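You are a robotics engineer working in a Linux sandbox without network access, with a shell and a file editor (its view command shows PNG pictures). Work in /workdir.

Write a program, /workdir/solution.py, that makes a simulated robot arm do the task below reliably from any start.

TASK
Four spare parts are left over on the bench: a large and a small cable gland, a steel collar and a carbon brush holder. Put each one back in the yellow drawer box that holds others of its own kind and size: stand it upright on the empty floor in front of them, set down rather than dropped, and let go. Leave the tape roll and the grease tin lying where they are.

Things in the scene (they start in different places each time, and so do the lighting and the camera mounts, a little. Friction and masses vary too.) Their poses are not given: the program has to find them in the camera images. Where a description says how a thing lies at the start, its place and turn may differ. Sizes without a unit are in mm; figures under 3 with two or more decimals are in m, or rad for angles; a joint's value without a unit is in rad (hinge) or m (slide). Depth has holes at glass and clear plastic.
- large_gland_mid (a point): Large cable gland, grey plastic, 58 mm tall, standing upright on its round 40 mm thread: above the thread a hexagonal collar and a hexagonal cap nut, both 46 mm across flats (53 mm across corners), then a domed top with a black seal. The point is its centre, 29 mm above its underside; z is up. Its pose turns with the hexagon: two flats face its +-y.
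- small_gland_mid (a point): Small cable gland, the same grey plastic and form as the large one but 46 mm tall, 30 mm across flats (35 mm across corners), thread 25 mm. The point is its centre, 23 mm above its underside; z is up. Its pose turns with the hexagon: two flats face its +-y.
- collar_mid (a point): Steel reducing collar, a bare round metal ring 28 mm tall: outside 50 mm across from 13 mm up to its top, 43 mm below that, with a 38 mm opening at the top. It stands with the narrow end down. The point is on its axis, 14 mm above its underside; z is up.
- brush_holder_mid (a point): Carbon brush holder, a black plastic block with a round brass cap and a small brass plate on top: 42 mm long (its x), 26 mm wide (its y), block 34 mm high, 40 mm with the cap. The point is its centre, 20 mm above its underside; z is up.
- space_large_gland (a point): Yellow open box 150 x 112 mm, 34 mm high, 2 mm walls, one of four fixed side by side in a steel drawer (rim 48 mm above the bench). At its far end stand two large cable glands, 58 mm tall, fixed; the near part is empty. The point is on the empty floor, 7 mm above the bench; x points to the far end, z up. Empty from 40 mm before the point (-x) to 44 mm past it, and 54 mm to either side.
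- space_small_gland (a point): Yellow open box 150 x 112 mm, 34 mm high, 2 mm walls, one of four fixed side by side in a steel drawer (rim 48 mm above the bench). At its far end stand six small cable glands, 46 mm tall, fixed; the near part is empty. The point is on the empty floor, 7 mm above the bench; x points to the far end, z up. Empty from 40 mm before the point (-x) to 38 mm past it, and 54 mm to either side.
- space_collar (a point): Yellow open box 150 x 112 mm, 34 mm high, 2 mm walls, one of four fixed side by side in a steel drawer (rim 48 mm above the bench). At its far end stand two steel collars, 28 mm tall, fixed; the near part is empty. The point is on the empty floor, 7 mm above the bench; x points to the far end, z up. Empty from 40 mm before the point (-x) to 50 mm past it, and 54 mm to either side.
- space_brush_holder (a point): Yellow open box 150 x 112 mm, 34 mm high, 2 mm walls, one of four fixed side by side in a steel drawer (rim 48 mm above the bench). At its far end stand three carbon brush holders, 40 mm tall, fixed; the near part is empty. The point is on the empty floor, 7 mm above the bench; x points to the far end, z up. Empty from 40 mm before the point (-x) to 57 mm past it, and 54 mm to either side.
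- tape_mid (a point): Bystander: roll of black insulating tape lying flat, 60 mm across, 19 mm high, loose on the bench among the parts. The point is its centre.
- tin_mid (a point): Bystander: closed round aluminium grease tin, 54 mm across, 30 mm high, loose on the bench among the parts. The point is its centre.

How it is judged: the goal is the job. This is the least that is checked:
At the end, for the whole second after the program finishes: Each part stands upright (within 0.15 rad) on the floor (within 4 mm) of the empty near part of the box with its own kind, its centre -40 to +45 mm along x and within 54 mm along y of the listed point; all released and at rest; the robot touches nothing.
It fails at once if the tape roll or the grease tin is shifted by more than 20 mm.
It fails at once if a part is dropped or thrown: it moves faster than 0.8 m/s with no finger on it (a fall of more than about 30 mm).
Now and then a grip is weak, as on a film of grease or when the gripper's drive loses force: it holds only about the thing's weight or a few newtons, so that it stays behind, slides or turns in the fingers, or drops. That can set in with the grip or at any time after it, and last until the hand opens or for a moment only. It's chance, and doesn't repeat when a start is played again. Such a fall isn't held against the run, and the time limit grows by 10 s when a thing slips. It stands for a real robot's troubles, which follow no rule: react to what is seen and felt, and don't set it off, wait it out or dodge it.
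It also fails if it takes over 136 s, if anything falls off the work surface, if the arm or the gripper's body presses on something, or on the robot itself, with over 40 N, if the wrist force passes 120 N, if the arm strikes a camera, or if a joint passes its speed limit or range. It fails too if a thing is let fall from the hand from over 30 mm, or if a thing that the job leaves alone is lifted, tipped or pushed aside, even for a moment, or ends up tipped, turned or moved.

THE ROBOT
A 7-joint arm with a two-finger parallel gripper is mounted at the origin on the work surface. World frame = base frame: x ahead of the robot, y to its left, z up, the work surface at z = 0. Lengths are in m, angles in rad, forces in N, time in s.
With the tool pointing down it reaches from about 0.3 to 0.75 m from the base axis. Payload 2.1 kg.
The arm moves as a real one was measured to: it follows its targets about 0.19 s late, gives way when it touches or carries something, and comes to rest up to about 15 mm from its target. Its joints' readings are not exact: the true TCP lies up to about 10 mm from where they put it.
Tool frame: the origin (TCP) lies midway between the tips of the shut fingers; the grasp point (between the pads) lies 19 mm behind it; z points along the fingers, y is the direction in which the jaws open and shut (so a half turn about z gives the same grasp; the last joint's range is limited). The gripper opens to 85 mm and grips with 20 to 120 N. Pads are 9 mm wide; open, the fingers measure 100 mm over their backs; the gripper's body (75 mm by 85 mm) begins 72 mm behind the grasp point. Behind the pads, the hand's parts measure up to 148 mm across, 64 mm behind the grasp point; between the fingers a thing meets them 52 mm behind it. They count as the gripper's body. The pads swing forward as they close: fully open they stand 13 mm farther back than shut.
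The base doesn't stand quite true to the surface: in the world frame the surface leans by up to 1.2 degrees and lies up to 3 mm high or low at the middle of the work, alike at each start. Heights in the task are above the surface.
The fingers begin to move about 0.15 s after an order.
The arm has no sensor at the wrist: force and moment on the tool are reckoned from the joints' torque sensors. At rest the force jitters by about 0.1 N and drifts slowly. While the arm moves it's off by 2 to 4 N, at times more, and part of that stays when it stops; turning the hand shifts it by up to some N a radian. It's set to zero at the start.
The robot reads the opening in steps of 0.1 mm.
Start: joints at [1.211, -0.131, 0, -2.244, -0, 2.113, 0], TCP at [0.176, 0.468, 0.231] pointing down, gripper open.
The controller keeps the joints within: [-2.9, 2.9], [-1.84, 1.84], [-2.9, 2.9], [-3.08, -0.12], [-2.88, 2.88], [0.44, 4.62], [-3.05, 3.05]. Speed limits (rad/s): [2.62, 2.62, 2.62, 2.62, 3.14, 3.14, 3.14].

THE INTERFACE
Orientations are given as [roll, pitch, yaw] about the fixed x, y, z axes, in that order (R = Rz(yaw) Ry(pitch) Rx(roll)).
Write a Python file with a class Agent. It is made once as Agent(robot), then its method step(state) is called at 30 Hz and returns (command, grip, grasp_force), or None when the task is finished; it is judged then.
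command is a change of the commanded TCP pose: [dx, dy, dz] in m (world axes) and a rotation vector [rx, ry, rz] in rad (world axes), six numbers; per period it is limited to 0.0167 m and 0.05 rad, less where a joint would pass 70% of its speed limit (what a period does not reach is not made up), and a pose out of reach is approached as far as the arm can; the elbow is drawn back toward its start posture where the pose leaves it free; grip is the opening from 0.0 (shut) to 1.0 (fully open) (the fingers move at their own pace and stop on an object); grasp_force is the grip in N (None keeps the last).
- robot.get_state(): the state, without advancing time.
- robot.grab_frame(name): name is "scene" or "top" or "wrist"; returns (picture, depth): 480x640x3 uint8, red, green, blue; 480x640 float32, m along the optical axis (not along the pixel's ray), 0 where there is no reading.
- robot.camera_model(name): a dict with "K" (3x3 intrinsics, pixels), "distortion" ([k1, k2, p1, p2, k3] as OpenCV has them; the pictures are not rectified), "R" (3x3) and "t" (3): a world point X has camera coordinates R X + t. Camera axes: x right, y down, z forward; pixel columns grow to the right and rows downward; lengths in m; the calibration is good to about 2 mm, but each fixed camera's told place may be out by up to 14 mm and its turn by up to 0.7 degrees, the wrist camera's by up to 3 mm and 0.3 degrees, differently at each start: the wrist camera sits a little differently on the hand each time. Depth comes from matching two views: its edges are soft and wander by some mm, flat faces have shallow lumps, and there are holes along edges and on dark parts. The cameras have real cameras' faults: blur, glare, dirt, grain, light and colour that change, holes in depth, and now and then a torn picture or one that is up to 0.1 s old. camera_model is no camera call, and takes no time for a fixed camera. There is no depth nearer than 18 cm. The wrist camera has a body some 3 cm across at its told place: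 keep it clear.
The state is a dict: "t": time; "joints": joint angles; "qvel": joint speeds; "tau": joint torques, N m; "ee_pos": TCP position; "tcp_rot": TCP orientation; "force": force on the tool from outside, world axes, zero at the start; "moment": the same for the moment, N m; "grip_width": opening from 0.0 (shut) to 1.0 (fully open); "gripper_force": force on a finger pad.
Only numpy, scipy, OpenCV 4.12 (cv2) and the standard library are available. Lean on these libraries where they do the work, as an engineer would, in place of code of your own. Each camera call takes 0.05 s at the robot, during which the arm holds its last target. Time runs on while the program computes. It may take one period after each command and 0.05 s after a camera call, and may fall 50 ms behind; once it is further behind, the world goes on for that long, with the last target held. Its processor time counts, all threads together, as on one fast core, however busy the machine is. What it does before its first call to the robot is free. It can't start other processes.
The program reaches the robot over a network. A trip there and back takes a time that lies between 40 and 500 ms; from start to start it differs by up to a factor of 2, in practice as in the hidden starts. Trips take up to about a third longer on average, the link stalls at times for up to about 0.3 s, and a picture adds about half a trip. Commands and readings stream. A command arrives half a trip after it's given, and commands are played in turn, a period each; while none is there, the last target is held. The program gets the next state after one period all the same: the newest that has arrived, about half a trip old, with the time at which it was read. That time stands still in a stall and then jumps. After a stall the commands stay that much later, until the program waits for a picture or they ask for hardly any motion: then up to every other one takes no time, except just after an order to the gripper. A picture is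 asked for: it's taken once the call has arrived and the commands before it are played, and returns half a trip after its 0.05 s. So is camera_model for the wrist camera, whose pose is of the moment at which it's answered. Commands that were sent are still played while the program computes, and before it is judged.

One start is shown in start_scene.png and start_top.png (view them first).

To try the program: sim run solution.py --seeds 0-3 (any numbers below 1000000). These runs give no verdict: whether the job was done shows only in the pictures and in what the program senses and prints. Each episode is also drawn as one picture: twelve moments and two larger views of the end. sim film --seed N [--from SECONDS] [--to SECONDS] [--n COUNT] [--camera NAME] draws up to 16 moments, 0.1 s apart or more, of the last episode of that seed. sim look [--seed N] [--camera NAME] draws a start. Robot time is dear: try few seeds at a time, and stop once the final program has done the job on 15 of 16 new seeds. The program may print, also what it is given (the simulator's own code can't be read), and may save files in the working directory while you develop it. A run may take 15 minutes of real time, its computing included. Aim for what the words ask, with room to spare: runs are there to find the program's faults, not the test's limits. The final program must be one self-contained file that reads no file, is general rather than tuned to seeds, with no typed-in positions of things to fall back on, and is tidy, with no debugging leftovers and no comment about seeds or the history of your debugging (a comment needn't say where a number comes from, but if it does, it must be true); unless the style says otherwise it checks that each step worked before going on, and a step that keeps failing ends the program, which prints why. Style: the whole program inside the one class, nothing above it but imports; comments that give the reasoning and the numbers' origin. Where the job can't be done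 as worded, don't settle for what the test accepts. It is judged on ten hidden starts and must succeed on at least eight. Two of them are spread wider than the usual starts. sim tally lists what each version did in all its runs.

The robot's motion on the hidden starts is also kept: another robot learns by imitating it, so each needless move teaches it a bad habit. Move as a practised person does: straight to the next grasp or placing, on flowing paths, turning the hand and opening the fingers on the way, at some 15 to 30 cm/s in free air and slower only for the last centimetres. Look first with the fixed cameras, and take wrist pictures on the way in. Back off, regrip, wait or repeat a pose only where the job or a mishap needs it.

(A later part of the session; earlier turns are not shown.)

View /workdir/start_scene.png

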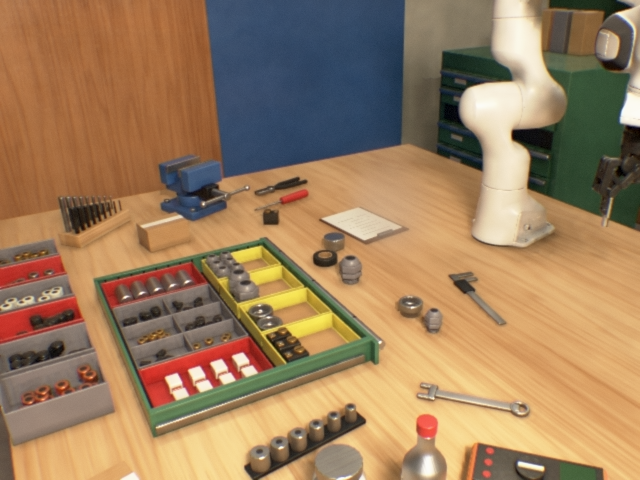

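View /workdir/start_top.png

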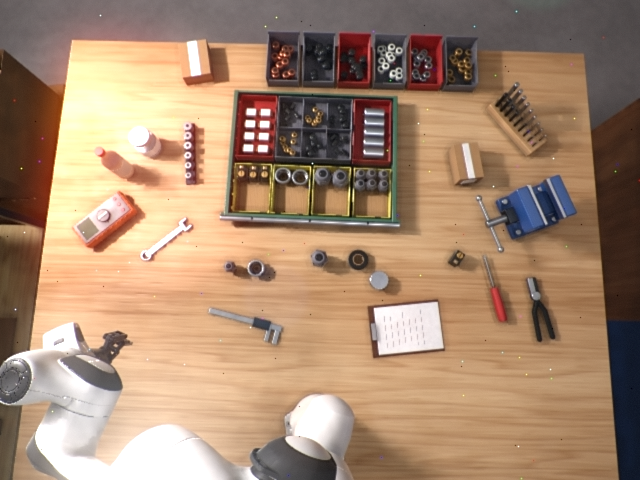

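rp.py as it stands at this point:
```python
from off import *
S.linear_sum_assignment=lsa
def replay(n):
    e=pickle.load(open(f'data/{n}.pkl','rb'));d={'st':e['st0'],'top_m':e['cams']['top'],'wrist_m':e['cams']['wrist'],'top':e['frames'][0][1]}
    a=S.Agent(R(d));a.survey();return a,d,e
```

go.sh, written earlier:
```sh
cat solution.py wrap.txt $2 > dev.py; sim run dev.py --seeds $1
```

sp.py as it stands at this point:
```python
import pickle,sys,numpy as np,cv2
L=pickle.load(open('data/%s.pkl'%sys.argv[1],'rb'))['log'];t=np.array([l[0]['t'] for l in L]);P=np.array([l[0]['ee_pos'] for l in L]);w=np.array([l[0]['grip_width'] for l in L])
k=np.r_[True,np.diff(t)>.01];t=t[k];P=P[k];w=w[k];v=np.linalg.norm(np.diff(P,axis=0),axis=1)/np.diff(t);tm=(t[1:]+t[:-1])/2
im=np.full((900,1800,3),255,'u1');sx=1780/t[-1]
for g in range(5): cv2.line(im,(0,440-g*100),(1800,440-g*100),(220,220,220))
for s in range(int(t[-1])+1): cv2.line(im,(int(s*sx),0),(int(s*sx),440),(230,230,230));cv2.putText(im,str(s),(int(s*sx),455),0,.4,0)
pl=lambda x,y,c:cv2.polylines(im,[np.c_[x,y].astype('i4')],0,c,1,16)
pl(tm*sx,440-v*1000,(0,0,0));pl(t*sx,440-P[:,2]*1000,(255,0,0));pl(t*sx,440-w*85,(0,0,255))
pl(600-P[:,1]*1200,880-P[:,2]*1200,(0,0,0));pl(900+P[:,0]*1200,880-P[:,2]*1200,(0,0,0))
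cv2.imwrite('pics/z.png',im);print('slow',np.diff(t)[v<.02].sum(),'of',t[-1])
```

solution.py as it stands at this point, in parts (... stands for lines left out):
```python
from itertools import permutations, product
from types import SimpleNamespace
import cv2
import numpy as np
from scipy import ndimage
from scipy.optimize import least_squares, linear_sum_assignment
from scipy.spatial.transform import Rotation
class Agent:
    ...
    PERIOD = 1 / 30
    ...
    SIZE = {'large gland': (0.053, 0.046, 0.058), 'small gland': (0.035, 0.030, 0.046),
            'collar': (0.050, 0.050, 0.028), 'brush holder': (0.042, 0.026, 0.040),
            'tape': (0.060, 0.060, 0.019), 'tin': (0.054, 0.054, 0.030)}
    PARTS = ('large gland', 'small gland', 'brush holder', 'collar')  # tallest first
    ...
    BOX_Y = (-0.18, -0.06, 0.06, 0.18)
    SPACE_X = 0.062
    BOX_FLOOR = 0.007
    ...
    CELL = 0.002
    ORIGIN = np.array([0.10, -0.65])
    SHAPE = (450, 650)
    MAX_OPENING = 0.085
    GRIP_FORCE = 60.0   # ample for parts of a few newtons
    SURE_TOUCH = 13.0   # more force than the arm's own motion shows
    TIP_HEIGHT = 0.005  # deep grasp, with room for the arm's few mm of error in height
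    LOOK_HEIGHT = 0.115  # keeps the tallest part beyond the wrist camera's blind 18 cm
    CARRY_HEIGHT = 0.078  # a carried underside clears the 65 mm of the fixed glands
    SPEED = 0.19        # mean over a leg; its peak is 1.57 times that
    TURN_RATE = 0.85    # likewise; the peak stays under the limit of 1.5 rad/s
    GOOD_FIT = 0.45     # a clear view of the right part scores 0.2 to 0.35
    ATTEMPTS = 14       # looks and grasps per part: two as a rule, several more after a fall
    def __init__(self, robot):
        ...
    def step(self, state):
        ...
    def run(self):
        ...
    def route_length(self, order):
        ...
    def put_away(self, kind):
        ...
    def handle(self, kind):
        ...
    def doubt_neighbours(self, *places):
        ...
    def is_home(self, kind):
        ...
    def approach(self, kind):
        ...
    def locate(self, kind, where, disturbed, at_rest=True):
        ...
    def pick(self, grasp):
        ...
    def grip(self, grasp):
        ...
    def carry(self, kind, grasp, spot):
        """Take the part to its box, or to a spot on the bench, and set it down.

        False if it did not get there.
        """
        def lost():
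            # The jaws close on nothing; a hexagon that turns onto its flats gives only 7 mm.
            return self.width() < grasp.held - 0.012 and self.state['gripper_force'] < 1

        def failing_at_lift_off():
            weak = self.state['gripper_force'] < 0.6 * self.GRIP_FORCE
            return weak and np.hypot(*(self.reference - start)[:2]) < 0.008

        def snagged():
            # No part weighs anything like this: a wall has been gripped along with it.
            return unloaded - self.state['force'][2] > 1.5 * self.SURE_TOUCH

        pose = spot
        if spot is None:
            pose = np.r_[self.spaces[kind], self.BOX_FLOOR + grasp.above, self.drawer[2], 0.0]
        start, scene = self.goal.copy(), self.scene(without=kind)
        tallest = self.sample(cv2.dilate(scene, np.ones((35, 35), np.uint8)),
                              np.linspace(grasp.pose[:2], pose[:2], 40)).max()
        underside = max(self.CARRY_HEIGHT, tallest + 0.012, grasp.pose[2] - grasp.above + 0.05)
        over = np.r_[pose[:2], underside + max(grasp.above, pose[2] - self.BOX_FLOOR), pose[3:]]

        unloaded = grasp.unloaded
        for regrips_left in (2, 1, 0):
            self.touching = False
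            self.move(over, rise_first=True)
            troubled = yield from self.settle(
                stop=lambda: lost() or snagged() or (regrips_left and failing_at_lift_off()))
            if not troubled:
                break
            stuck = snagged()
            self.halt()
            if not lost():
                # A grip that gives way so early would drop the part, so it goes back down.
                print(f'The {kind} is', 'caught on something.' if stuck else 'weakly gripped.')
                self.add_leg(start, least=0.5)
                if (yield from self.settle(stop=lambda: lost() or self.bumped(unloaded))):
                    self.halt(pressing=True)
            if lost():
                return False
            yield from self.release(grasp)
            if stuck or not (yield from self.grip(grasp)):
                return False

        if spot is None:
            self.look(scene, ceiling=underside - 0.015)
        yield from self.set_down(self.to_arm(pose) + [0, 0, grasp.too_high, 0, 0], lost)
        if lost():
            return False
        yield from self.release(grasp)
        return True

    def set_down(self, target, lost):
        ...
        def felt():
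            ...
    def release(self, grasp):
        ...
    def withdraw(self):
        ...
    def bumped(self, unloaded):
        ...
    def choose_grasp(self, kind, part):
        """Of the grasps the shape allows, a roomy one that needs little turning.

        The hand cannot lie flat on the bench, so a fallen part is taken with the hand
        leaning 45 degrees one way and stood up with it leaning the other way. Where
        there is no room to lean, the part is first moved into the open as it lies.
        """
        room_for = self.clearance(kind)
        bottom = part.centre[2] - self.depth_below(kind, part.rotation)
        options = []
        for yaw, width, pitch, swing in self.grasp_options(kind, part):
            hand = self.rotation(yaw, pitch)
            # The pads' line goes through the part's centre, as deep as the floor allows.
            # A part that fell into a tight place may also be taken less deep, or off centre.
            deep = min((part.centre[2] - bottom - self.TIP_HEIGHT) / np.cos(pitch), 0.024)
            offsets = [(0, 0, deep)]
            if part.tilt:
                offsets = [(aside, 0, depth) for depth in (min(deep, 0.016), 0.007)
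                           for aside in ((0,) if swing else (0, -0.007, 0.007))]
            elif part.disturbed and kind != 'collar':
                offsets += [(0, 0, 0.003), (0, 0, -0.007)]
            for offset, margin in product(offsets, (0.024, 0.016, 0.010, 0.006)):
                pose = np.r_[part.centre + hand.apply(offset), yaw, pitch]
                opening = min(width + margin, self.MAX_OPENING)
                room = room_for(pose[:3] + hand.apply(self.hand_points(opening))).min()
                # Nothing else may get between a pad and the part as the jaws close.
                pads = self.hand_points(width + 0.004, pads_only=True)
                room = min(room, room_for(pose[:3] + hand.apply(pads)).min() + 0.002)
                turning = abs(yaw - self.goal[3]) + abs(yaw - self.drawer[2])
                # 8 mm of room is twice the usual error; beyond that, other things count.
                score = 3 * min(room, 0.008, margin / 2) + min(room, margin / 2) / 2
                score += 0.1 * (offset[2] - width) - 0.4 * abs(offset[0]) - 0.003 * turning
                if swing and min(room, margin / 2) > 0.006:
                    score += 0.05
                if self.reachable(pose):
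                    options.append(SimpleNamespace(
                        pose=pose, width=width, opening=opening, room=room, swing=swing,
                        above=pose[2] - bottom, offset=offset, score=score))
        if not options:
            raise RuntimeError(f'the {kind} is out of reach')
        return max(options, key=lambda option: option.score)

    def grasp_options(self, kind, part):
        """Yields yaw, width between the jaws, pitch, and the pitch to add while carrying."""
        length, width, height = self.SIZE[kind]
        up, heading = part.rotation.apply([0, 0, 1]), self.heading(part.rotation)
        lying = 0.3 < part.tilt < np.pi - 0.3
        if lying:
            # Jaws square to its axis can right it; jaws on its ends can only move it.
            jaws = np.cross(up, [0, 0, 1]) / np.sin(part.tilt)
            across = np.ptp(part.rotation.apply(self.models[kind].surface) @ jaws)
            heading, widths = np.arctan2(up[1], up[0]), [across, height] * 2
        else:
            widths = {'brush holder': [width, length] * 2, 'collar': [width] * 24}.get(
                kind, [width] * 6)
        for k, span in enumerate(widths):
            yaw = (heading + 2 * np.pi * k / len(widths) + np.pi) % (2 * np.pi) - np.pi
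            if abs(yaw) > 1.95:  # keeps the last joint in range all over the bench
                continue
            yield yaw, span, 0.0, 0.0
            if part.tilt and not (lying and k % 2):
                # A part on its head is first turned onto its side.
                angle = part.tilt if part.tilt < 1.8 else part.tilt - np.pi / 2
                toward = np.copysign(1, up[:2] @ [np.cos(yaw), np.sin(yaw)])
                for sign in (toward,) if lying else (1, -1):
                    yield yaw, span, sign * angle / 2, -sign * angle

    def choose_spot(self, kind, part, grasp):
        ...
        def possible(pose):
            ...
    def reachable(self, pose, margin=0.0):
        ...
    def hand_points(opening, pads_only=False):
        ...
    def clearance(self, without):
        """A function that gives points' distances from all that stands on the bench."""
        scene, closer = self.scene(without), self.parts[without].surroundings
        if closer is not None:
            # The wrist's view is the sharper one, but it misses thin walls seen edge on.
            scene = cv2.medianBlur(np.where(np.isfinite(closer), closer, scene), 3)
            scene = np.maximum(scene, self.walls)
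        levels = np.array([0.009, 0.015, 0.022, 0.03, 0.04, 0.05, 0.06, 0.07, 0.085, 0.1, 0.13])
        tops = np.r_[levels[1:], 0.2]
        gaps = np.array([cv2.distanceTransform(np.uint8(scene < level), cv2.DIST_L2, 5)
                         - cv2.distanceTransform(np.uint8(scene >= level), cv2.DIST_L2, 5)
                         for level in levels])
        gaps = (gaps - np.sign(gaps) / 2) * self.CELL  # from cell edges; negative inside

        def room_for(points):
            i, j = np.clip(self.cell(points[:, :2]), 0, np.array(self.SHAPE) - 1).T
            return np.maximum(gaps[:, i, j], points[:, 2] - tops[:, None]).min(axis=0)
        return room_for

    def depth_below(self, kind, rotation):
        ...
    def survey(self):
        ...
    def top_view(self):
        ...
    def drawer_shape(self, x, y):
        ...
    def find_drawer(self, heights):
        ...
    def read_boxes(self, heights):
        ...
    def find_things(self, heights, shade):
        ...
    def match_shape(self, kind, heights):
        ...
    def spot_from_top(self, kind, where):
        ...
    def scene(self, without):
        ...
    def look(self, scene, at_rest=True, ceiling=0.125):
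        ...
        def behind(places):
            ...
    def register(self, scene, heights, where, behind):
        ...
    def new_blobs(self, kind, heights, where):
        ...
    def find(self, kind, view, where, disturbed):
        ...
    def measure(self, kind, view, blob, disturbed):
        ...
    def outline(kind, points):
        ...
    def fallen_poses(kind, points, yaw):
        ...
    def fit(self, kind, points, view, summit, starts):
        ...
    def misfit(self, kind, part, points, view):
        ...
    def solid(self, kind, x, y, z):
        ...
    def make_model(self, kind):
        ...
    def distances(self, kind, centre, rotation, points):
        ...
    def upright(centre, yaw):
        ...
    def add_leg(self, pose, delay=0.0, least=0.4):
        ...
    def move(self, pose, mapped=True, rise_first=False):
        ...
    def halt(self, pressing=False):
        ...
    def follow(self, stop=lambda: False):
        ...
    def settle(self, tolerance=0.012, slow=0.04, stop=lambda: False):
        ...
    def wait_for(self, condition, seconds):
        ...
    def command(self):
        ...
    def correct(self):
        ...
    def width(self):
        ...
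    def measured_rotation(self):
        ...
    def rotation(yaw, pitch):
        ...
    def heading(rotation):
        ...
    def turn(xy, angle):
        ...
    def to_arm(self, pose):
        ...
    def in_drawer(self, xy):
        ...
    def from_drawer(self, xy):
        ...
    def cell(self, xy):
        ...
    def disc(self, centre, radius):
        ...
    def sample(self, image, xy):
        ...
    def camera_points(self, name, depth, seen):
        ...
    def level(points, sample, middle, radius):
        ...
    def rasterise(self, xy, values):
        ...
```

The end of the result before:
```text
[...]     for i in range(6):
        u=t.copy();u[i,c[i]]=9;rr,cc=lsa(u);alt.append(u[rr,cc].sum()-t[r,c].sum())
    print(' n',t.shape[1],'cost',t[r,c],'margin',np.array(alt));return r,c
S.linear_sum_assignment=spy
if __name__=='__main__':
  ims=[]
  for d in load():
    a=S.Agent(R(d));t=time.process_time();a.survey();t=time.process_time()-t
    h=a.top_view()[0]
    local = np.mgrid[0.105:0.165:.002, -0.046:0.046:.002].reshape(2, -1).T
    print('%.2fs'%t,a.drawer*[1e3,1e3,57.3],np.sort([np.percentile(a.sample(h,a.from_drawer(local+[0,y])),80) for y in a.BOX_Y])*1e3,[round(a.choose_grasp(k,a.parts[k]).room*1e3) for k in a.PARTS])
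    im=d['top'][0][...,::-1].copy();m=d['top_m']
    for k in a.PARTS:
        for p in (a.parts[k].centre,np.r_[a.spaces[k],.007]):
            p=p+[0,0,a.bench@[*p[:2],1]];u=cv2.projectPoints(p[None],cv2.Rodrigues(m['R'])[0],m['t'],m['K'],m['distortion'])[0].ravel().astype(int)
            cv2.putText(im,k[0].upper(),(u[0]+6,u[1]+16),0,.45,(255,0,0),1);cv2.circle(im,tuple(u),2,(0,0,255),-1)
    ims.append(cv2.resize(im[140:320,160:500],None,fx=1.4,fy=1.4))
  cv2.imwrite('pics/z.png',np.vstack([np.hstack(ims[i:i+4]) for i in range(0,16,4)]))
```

```bash
cd /workdir && sh go.sh 104-104
```

```text
seed 104: ran (20.26 s, 0.88 s of it while the program computed)
  peaks (forces smoothed over 0.04 s; joint_speed as a share of its limit): {'wrist_N': 10.9, 'joint_speed': 0.42}
  printed:
    3.0  see small gland [403.7 176.7  23.6] tilt 0.00 mf [0.28] up [0. 0. 1.] shift [ 20. -10.] inbox [-229.8   -7.7]
    4.8  pick True yaw 0.16 pitch 0.00 open 54 room 15 w 30.9 F 60 err [2.2 0.3 1.7] [-1.6 -0.8  0.2]
    7.8  down w 31.0 F 65 err [-6.7 -1.6 -0.2] [-11.2  -2.4  35.8]
    8.9  see small gland [629.3 172.7  30.6] tilt 0.00 mf [0.25] up [0. 0. 1.] shift [ 20. -10.] inbox [-4.5  1. ]
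    10.4  see large gland [466.3 129.8  29.6] tilt 0.00 mf [0.26] up [0. 0. 1.] shift [ 22. -12.] inbox [-164.8  309.1]
    12.3  pick True yaw -0.07 pitch 0.00 open 70 room 49 w 50.3 F 63 err [ 2.2 -0.9  4.2] [-0.6 -1.8 -1.1]
    15.9  down w 50.3 F 66 err [-6.1  2.3 -0.6] [-7.9  0.8 25. ]
    16.9  see large gland [ 612.2 -187.    36.7] tilt 0.00 mf [0.26] up [0. 0. 1.] shift [ 16. -14.] inbox [-1.4  0.9]
    18.8  see brush holder [ 558.7 -431.4   20.4] tilt 0.00 mf [0.29] up [0. 0. 1.] shift [ 10. -14.] inbox [ -41.1 -486.1]
    Stopped: there is no room for the fingers around the brush holder
    /workdir/data/r6d63.pkl
seed 104 drawn, picture: /workdir/pics/film_58_104.png
1 run
```

```bash
cd /workdir && cat > t104.py <<'E'
from rp import *
a,d,e=replay('r6d63')
print({k:p.centre for k,p in a.parts.items()}, a.drawer)
n,f,st=e['frames'][-1]
class R2:
    def get_state(s): return st
    def grab_frame(s,n): return f
a.robot=R2();a.shift=np.array([.016,-.014]);a.state=st
k='brush holder'
g=a.choose_grasp(k,a.parts[k]);print(g)
a.goal[3]=st['tcp_rot'][2]
v=a.look(a.scene(None));p=a.find(k,v,a.parts[k].centre[:2],False);a.parts[k]=p
print(p.centre,a.heading(p.rotation),st['ee_pos'],st['tcp_rot'])
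rf=a.clearance(k)
for yaw,w,pi,sw in a.grasp_options(k,p):
    hand=a.rotation(yaw,pi);pos=p.centre+hand.apply([0,0,.015]);hp=a.hand_points(w+.024);pts=pos+hand.apply(hp);r=rf(pts);i=r.argmin()
    print(yaw,w,r.min(),hp[i]*1e3,pts[i]*1e3)
i,j=a.cell(p.centre[:2]);W=np.s_[i-90:i+90,j-100:j+90]
im=np.hstack([a.scene(k)[W],np.nan_to_num(p.surroundings[W],nan=-.02)])
cv2.imwrite('pics/z.png',cv2.resize(cv2.applyColorMap(np.uint8(np.clip((im+.02)/.2,0,1)*255),cv2.COLORMAP_TURBO)[::-1],None,fx=3,fy=3,interpolation=0))
E
python3 t104.py
```

View /workdir/pics/z.png

```text
{'large gland': array([0.47, 0.13, 0.03]), 'small gland': array([0.4 , 0.17, 0.02]), 'collar': array([ 0.41, -0.13,  0.01]), 'brush holder': array([ 0.55, -0.43,  0.02])} [ 0.56 -0.   -0.06]
namespace(pose=array([ 0.55, -0.43,  0.01, -0.79,  0.  ]), width=0.042, opening=0.066, room=np.float64(0.011499999999999996), swing=0.0, above=np.float64(0.005000000000000001), offset=(0, 0, np.float64(0.014499999999999999)), score=np.float64(0.018822271501812357))
[ 0.56 -0.43  0.02] 0.996505211953321 [ 0.56 -0.44  0.11] [ 3.12 -0.01 -0.76]
0.9965052119533206 0.026 -0.0033937999978661537 [-38.   26.5 -91. ] [ 560.34 -477.72   96.4 ]
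-0.574291114841575 0.042 -0.0035998769178745282 [ 38.  43. -91.] [ 567.28 -488.17   96.4 ]
```

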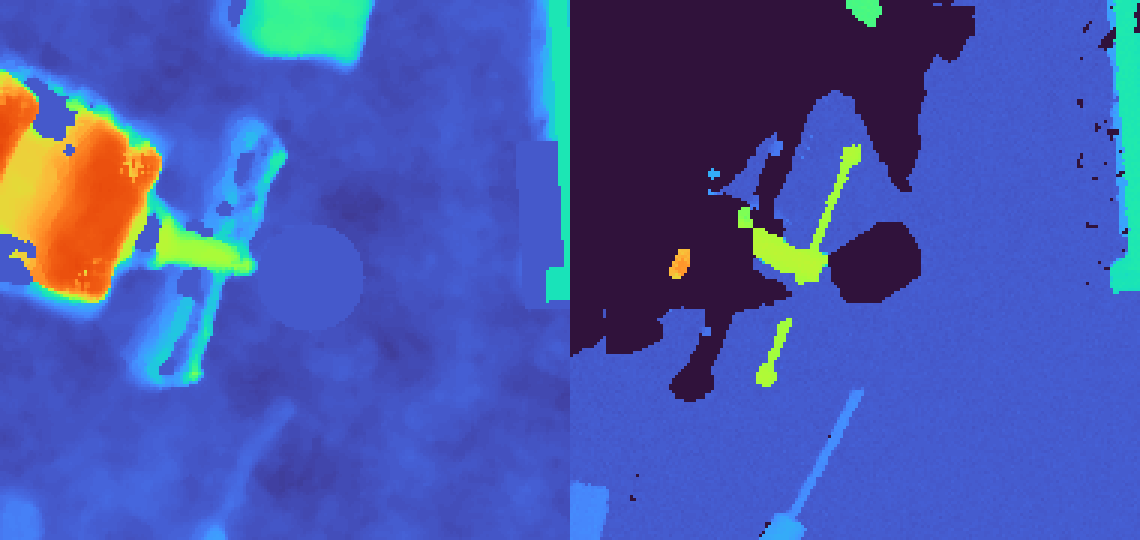

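```bash
cd /workdir && cat lib.py; cat > t105.py <<'E'
from rp import *
import glob
P=[];ds=list(load())
for f in glob.glob('data/r*.pkl'):
    try:
        e=pickle.load(open(f,'rb'));ds.append({'st':e['st0'],'top_m':e['cams']['top'],'wrist_m':e['cams']['wrist'],'top':e['frames'][0][1]})
    except Exception as x: pass
G=[]
for d in ds:
    try:
        a=S.Agent(R(d));a.survey()
    except Exception as x: print(x);continue
    P+=[p.centre[:2] for p in a.parts.values()];G.append(a.ground)
P=np.array(P);print(len(ds),P.min(0),P.max(0),np.hypot(*P.T).min(),np.hypot(*P.T).max())
g=np.median(G,axis=0);im=cv2.applyColorMap(np.uint8(np.clip((g+.02)/.2,0,1)*255),cv2.COLORMAP_TURBO)
for p in P:
    i,j=a.cell(p);cv2.circle(im,(int(j),int(i)),3,(255,255,255),-1)
cv2.imwrite('pics/z.png',cv2.resize(im[::-1,::-1],None,fx=1.7,fy=1.7))
E
python3 t105.py
```

View /workdir/pics/z.png

```text
import pickle,numpy as np,cv2,glob
def load(): return [pickle.load(open(f,'rb')) for f in sorted(glob.glob('data/d*.pkl'))]
def dv(z,a,b): 
    o=cv2.applyColorMap(np.clip((np.nan_to_num(z)-a)/(b-a)*255,0,255).astype('u1'),cv2.COLORMAP_TURBO);o[np.isnan(z)]=0;return o
def cloud(dep,m):
    v,u=np.mgrid[:480,:640].astype('f4')
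    n=cv2.undistortPoints(np.stack([u,v],-1).reshape(-1,1,2),m['K'],m['distortion']).reshape(480,640,2)
    P=np.dstack([n,np.ones((480,640))])*dep[...,None]
    P=(P-m['t'])@m['R'];P[dep==0]=np.nan;return P
def plane(P):
    Q=P[::3,::3].reshape(-1,3);Q=Q[(Q[:,0]>.2)&(Q[:,0]<.85)&(abs(Q[:,1])<.55)&(abs(Q[:,2])<.06)]
    A=np.c_[Q[:,:2],np.ones(len(Q))];c=np.array([0,0,np.median(Q[:,2])])
    for th in(.02,.01,.006,.004,.004):
        k=abs(Q[:,2]-A@c)<th;c=np.linalg.lstsq(A[k],Q[k,2],rcond=None)[0]
    return c,np.std((Q[:,2]-A@c)[k])
22 [ 0.34 -0.43] [0.56 0.41] 0.4073573369905101 0.6972660898107695
```

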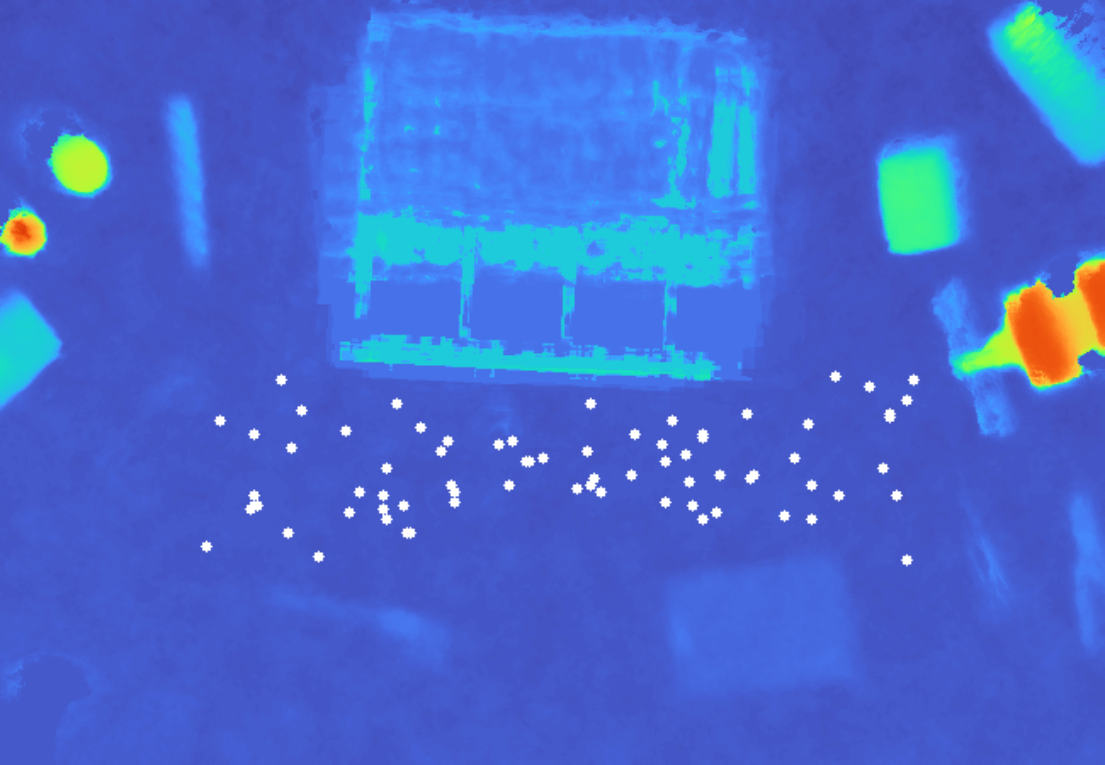

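```bash
cd /workdir && python3 - <<'E'
s=open('solution.py').read()
def rep(a,b):
    global s
    assert s.count(a)==1,a
    s=s.replace(a,b)
rep("""            # A part that fell into a tight place may also be taken less deep, or off centre.
""","""            # In a tight place a part may also be taken less deep, a fallen one off centre.
""")
rep("""            offsets = [(0, 0, deep)]
""","""            offsets = [(0, 0, deep), (0, 0, 0.003)]
""")
rep("""            elif part.disturbed and kind != 'collar':
                offsets += [(0, 0, 0.003), (0, 0, -0.007)]
""","""            elif kind != 'collar':
                offsets.append((0, 0, -0.007))
""")
rep("""                score += 0.1 * (offset[2] - width) - 0.4 * abs(offset[0]) - 0.003 * turning
""","""                score -= 0.1 * width + 0.003 * turning + 0.4 * abs(offset[0])
                score += 0.3 * offset[2] + 2 * min(offset[2], 0)  # by its top only if it must be
""")
rep("""        levels = np.array([0.009, 0.015, 0.022, 0.03, 0.04, 0.05, 0.06, 0.07, 0.085, 0.1, 0.13])
""","""        levels = np.r_[0.009, 0.015, 0.022, np.linspace(0.03, 0.12, 10), 0.14]
""")
open('solution.py','w').write(s)
E
cat >> t104.py <<'E'
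import time
print('screw',np.nanmax(p.surroundings[i-15:i+15,j-35:j]))
t=time.process_time();g=a.choose_grasp(k,p);print(g,time.process_time()-t)
sur=p.surroundings.copy()
sur[np.isnan(sur)&a.disc(p.centre,.035)]=0
for kind in a.PARTS:
    print(kind)
    keep=a.parts[kind]
    for x in (.58,.56,.53,.50,.47):
        row=[]
        for y in (-.40,-.42,-.43,-.44,-.45,-.46,-.48):
            rs=[]
            for yaw in (0.2,0.7,1.2):
                q=a.upright(np.r_[x,y,a.SIZE[kind][2]/2],yaw);q.surroundings=sur;a.parts[kind]=q
                if kind!=k: a.parts[k]=a.upright(np.r_[.4,0,.02],0)
                try: g=a.choose_grasp(kind,q);rs.append((round(g.room*1e3),round(g.offset[2]*1e3)))
                except RuntimeError: rs.append((-99,0))
            row.append('%4d/%3d'%min(rs))
        print(x,*row)
    a.parts[kind]=keep
E
python3 t104.py
```

```text
{'large gland': array([0.47, 0.13, 0.03]), 'small gland': array([0.4 , 0.17, 0.02]), 'collar': array([ 0.41, -0.13,  0.01]), 'brush holder': array([ 0.55, -0.43,  0.02])} [ 0.56 -0.   -0.06]
namespace(pose=array([ 0.55, -0.43,  0.01, -0.79,  0.  ]), width=0.042, opening=0.066, room=np.float64(0.007787600159645081), swing=0.0, above=np.float64(0.005000000000000001), offset=(0, 0, np.float64(0.014499999999999999)), score=np.float64(0.01922887206057014))
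[ 0.56 -0.43  0.02] 0.996505211953321 [ 0.56 -0.44  0.11] [ 3.12 -0.01 -0.76]
0.9965052119533206 0.026 -0.003000000026077032 [-16.  39. -65.] [ 582.79 -466.04   70.4 ]
-0.574291114841575 0.042 -0.0010000000474974513 [ 16.  33. -65.] [ 554.24 -467.82   70.4 ]
screw 0.08804963
namespace(pose=array([ 0.56, -0.43,  0.01,  1.  ,  0.  ]), width=0.026, opening=0.036, room=np.float64(0.003000000026077032), swing=0.0, above=np.float64(0.005000000000000001), offset=(0, 0, np.float64(0.014499999999999999)), score=np.float64(0.003819211128815272)) 0.058315282000000135
large gland
0.58    7/ 24    3/  3    1/  3   -1/  3   -2/ 24    1/ 24   -1/ 24
0.56   10/ 24   11/  3    7/  3    2/  3    1/  3   -1/ 24   -2/ 24
0.53    9/ 24    9/ 24   11/  3    5/  3    1/  3   -2/ 24    3/  3
0.5   17/ 24    8/ 24   10/  3   10/  3    6/ 24   -1/ 24    3/ 24
0.47   19/ 24   18/ 24   12/ 24   10/  3   10/  3    7/  3   10/  3
small gland
0.58    7/ 17    3/  3   -1/ 17   -3/ 17   -2/ 17   -1/ 17   -7/ 17
0.56   10/ 17   13/  3    7/  3    1/  3   -2/ 17   -1/ 17   -2/ 17
0.53    9/ 17    9/ 17   13/  3    6/  3    2/  3   -1/ 17    1/  3
0.5   10/ 17   10/  3    7/  3    5/  3    3/ 17    3/  3   -1/ 17
0.47   11/ 17   14/ 17    9/ 17    5/ 17    3/ 17    9/  3    6/  3
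brush holder
0.58    7/  3    2/  3   -1/ 14   -2/ 14   -1/ 14   -3/ 14   -7/ 14
0.56    7/  3    5/  3    1/  3   -2/ 14   -1/ 14   -2/ 14   -2/ 14
0.53    9/ 14    7/  3    3/ 14    3/  3    1/  3   -1/ 14   -5/ 14
0.5    9/ 14   10/  3    7/  3    3/ 14    1/ 14    1/ 14   -3/ 14
0.47    8/ 14    5/ 14    5/  3    7/  3    5/  3    7/  3    2/  3
collar
0.58    9/  8   12/  3    4/  3    1/  3    4/  3    4/  3   -1/  8
0.56   10/  8    9/  3   12/  3    5/  8    4/  3    2/  3   -1/  3
0.53   17/  8   12/  8    9/  3   12/  3    5/  8   -1/  8    4/  3
0.5   12/  8    9/  8    5/  8    9/  3    8/  3    7/  3    4/  3
0.47   18/  8   12/  8   13/  8   10/  3   11/  3   11/  3   11/  3
```

```bash
cd /workdir && cp solution.py data/solution_v13.py && python3 - <<'E'
s=open('solution.py').read()
def rep(a,b):
    global s
    assert s.count(a)==1,a
    s=s.replace(a,b)
rep("""            yield yaw, span, 0.0, 0.0
            if part.tilt and not (lying and k % 2):
""","""            yield yaw, span, 0.0, 0.0
            if not part.tilt:
                # A slight lean keeps the hand's body away from a tall neighbour.
                yield from ((yaw, span, lean, 0.0) for lean in (-0.25, 0.25))
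            elif not (lying and k % 2):
""")
rep("""                if swing and min(room, margin / 2) > 0.006:
                    score += 0.05
""","""                if swing and min(room, margin / 2) > 0.006:
                    score += 0.05
                elif pitch and not swing:
                    score -= 0.012
""")
open('solution.py','w').write(s)
E
sed -i "s/round(g.offset\[2\]\*1e3)))/round(g.offset[2]*1e3)+100*bool(g.pose[4])))/" t104.py; python3 t104.py
```

```text
{'large gland': array([0.47, 0.13, 0.03]), 'small gland': array([0.4 , 0.17, 0.02]), 'collar': array([ 0.41, -0.13,  0.01]), 'brush holder': array([ 0.55, -0.43,  0.02])} [ 0.56 -0.   -0.06]
namespace(pose=array([ 0.55, -0.43,  0.01, -0.79,  0.  ]), width=0.042, opening=0.066, room=np.float64(0.007787600159645081), swing=0.0, above=np.float64(0.005000000000000001), offset=(0, 0, np.float64(0.014499999999999999)), score=np.float64(0.01922887206057014))
[ 0.56 -0.43  0.02] 0.996505211953321 [ 0.56 -0.44  0.11] [ 3.12 -0.01 -0.76]
0.9965052119533206 0.026 -0.003000000026077032 [-16.  39. -65.] [ 582.79 -466.04   70.4 ]
0.9965052119533206 0.026 -0.0081671035081321 [-18.  25. -83.] [ 561.11 -473.77   81.83]
0.9965052119533206 0.026 0.000739439025030722 [-18.   49.5 -83. ] [ 599.96 -458.83   90.74]
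-0.574291114841575 0.042 -0.0010000000474974513 [ 16.  33. -65.] [ 554.24 -467.82   70.4 ]
-0.574291114841575 0.042 0.0010000000474974513 [ 18.  74. -83.] [ 519.05 -493.89   90.74]
-0.574291114841575 0.042 -0.007393800187855959 [ 16.  33. -65.] [ 564.21 -474.27   64.89]
screw 0.08804963
namespace(pose=array([ 0.56, -0.43,  0.02, -0.57, -0.25]), width=0.042, opening=0.058, room=np.float64(0.007400000002235174), swing=0.0, above=np.float64(0.016593262734868067), offset=(0, 0, 0.003), score=np.float64(0.00848375404688103)) 0.0669682159999998
large gland
0.58    7/ 24   10/124    6/103   -1/  3   -2/ 24    1/ 24   -1/ 24
0.56   10/ 24   11/  3    7/  3    9/103    5/  3   -1/ 24   -2/ 24
0.53    9/ 24    9/ 24   11/  3    7/  3    5/103   -2/ 24    3/  3
0.5   17/ 24    8/ 24   10/  3   10/  3    6/ 24    7/124    3/ 24
0.47   19/ 24   18/ 24   12/ 24   10/  3   10/  3    7/  3   10/  3
small gland
0.58    7/ 17   11/118    7/103   -3/ 17   -2/ 17   -1/ 17   -7/ 17
0.56   10/ 17   13/  3    7/  3    9/103    3/103   -1/ 17   -2/ 17
0.53    9/ 17    9/ 17   13/  3    6/  3    5/  3   -1/ 17    1/  3
0.5   10/ 17   10/  3    7/  3    5/  3    3/ 17    9/118   -1/ 17
0.47   11/ 17   14/ 17    9/ 17    5/ 17    3/ 17    9/  3    6/  3
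brush holder
0.58    7/  3    2/  3   -1/ 14   -2/ 14   -1/ 14   -3/ 14   -7/ 14
0.56    7/  3    8/103    5/115   -2/ 14   -1/ 14   -2/ 14   -2/ 14
0.53    9/ 14    7/  3    3/ 14    3/  3    3/ 14   -1/ 14   -5/ 14
0.5    9/ 14   10/  3    7/  3    3/ 14    1/ 14    2/  3   -3/ 14
0.47    8/ 14    5/ 14    5/  3    7/  3    5/  3    7/  3    5/  3
collar
0.58    9/  8   12/  3   13/109    8/103    4/  3    4/  3   -1/  8
0.56   10/  8    9/  3   12/  3    7/  3   11/109    2/  3   -1/  3
0.53   17/  8   12/  8    9/  3   12/  3    6/  8   10/109    4/  3
0.5   12/  8    9/  8    5/  8    9/  3    8/  3    7/  3    4/  3
0.47   18/  8   12/  8   13/  8   10/  3   11/  3   11/  3   11/  3
```

```bash
cd /workdir && python3 - <<'E'
s=open('solution.py').read()
def rep(a,b):
    global s
    assert s.count(a)==1,a
    s=s.replace(a,b)
rep("""            pose = np.r_[self.spaces[kind], self.BOX_FLOOR + grasp.above, self.drawer[2], 0.0]
""","""            pose = np.r_[self.spaces[kind], self.BOX_FLOOR + grasp.above,
                         self.drawer[2], grasp.pose[4]]
""")
rep("""                    score -= 0.012
""","""                    score -= 0.012  # leaning has to gain 4 mm of room
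""")
open('solution.py','w').write(s)
E
sed -n '/def choose_grasp/,/def choose_spot/p' solution.py; awk 'length>100' solution.py; sh go.sh 104-104
```

```text
    def choose_grasp(self, kind, part):
        """Of the grasps the shape allows, a roomy one that needs little turning.

        The hand cannot lie flat on the bench, so a fallen part is taken with the hand
        leaning 45 degrees one way and stood up with it leaning the other way. Where
        there is no room to lean, the part is first moved into the open as it lies.
        """
        room_for = self.clearance(kind)
        bottom = part.centre[2] - self.depth_below(kind, part.rotation)
        options = []
        for yaw, width, pitch, swing in self.grasp_options(kind, part):
            hand = self.rotation(yaw, pitch)
            # The pads' line goes through the part's centre, as deep as the floor allows.
            # In a tight place a part may also be taken less deep, a fallen one off centre.
            deep = min((part.centre[2] - bottom - self.TIP_HEIGHT) / np.cos(pitch), 0.024)
            offsets = [(0, 0, deep), (0, 0, 0.003)]
            if part.tilt:
                offsets = [(aside, 0, depth) for depth in (min(deep, 0.016), 0.007)
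                           for aside in ((0,) if swing else (0, -0.007, 0.007))]
            elif kind != 'collar':
                offsets.append((0, 0, -0.007))
            for offset, margin in product(offsets, (0.024, 0.016, 0.010, 0.006)):
                pose = np.r_[part.centre + hand.apply(offset), yaw, pitch]
                opening = min(width + margin, self.MAX_OPENING)
                room = room_for(pose[:3] + hand.apply(self.hand_points(opening))).min()
                # Nothing else may get between a pad and the part as the jaws close.
                pads = self.hand_points(width + 0.004, pads_only=True)
                room = min(room, room_for(pose[:3] + hand.apply(pads)).min() + 0.002)
                turning = abs(yaw - self.goal[3]) + abs(yaw - self.drawer[2])
                # 8 mm of room is twice the usual error; beyond that, other things count.
                score = 3 * min(room, 0.008, margin / 2) + min(room, margin / 2) / 2
                score -= 0.1 * width + 0.003 * turning + 0.4 * abs(offset[0])
                score += 0.3 * offset[2] + 2 * min(offset[2], 0)  # by its top only if it must be
                if swing and min(room, margin / 2) > 0.006:
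                    score += 0.05
                elif pitch and not swing:
                    score -= 0.012  # leaning has to gain 4 mm of room
                if self.reachable(pose):
                    options.append(SimpleNamespace(
                        pose=pose, width=width, opening=opening, room=room, swing=swing,
                        above=pose[2] - bottom, offset=offset, score=score))
        if not options:
            raise RuntimeError(f'the {kind} is out of reach')
        return max(options, key=lambda option: option.score)

    def grasp_options(self, kind, part):
        """Yields yaw, width between the jaws, pitch, and the pitch to add while carrying."""
        length, width, height = self.SIZE[kind]
        up, heading = part.rotation.apply([0, 0, 1]), self.heading(part.rotation)
        lying = 0.3 < part.tilt < np.pi - 0.3
        if lying:
            # Jaws square to its axis can right it; jaws on its ends can only move it.
            jaws = np.cross(up, [0, 0, 1]) / np.sin(part.tilt)
            across = np.ptp(part.rotation.apply(self.models[kind].surface) @ jaws)
            heading, widths = np.arctan2(up[1], up[0]), [across, height] * 2
        else:
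            widths = {'brush holder': [width, length] * 2, 'collar': [width] * 24}.get(
                kind, [width] * 6)
        for k, span in enumerate(widths):
            yaw = (heading + 2 * np.pi * k / len(widths) + np.pi) % (2 * np.pi) - np.pi
            if abs(yaw) > 1.95:  # keeps the last joint in range all over the bench
                continue
            yield yaw, span, 0.0, 0.0
            if not part.tilt:
                # A slight lean keeps the hand's body away from a tall neighbour.
                yield from ((yaw, span, lean, 0.0) for lean in (-0.25, 0.25))
            elif not (lying and k % 2):
                # A part on its head is first turned onto its side.
                angle = part.tilt if part.tilt < 1.8 else part.tilt - np.pi / 2
                toward = np.copysign(1, up[:2] @ [np.cos(yaw), np.sin(yaw)])
                for sign in (toward,) if lying else (1, -1):
                    yield yaw, span, sign * angle / 2, -sign * angle

    def choose_spot(self, kind, part, grasp):
seed 104: ran (36.85 s, 1.42 s of it while the program computed)
  peaks (forces smoothed over 0.04 s; joint_speed as a share of its limit): {'wrist_N': 11.34, 'joint_speed': 0.42}
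  printed:
    3.0  see small gland [403.9 176.3  23.8] tilt 0.00 mf [0.28] up [0. 0. 1.] shift [ 20. -10.] inbox [-229.7   -8. ]
    4.9  pick True yaw 0.13 pitch 0.00 open 54 room 17 w 30.9 F 60 err [2.1 0.3 1.6] [-0.5 -1.  -0.2]
    7.9  down w 30.9 F 60 err [-6.5 -1.6  0. ] [-4.4 -1.4  6.7]
    8.9  see small gland [629.  172.2  30.7] tilt 0.00 mf [0.27] up [0. 0. 1.] shift [ 20. -10.] inbox [-4.7  0.4]
    10.5  see large gland [466.3 129.3  29.6] tilt 0.00 mf [0.28] up [0. 0. 1.] shift [ 22. -12.] inbox [-164.8  308.6]
    12.4  pick True yaw -0.05 pitch 0.00 open 70 room 49 w 50.3 F 63 err [ 2.1 -1.   4.2] [-2.  -0.4 -0.7]
    16.0  down w 50.3 F 67 err [-6.   2.4 -0.5] [-10.6   2.1  31.7]
    17.0  see large gland [ 612.3 -185.1   36.8] tilt 0.00 mf [0.27] up [0. 0. 1.] shift [ 16. -16.] inbox [-1.4  2.8]
    18.9  see brush holder [ 558.7 -431.5   20.3] tilt 0.00 mf [0.31] up [0. 0. 1.] shift [ 10. -14.] inbox [ -41.1 -486.3]
    21.4  pick True yaw -0.52 pitch -0.25 open 58 room 6 w 38.5 F 64 err [-1.4  1.8  3.3] [-2.1 -0.5  0.9]
    25.9  down w 38.5 F 67 err [-5.  -1.  -0.2] [-8.4 -3.2 20.1]
    26.9  see brush holder [627.   48.5  27.2] tilt 0.00 mf [0.23] up [0. 0. 1.] shift [ 22. -10.] inbox [ 0.2 -3.2]
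    29.0  see collar [ 406.9 -128.3   13.8] tilt 0.00 mf [0.31] up [0. 0. 1.] shift [ 20. -14.] inbox [-209.7  -72. ]
    31.1  pick True yaw -0.13 pitch 0.00 open 74 room 44 w 45.8 F 61 err [ 0.1 -0.9  5.5] [-1.  -0.7 -2.3]
    34.1  down w 45.8 F 64 err [-5.7  1.9 -0.8] [-6.1  1.9 19.6]
    35.2  see collar [620.4 -66.5  20.9] tilt 0.00 mf [0.27] up [0. 0. 1.] shift [ 18. -14.] inbox [0.1 1.6]
    All four parts stand in their boxes.
    /workdir/data/r1deb.pkl
seed 104 drawn, picture: /workdir/pics/film_59_104.png
1 run
```

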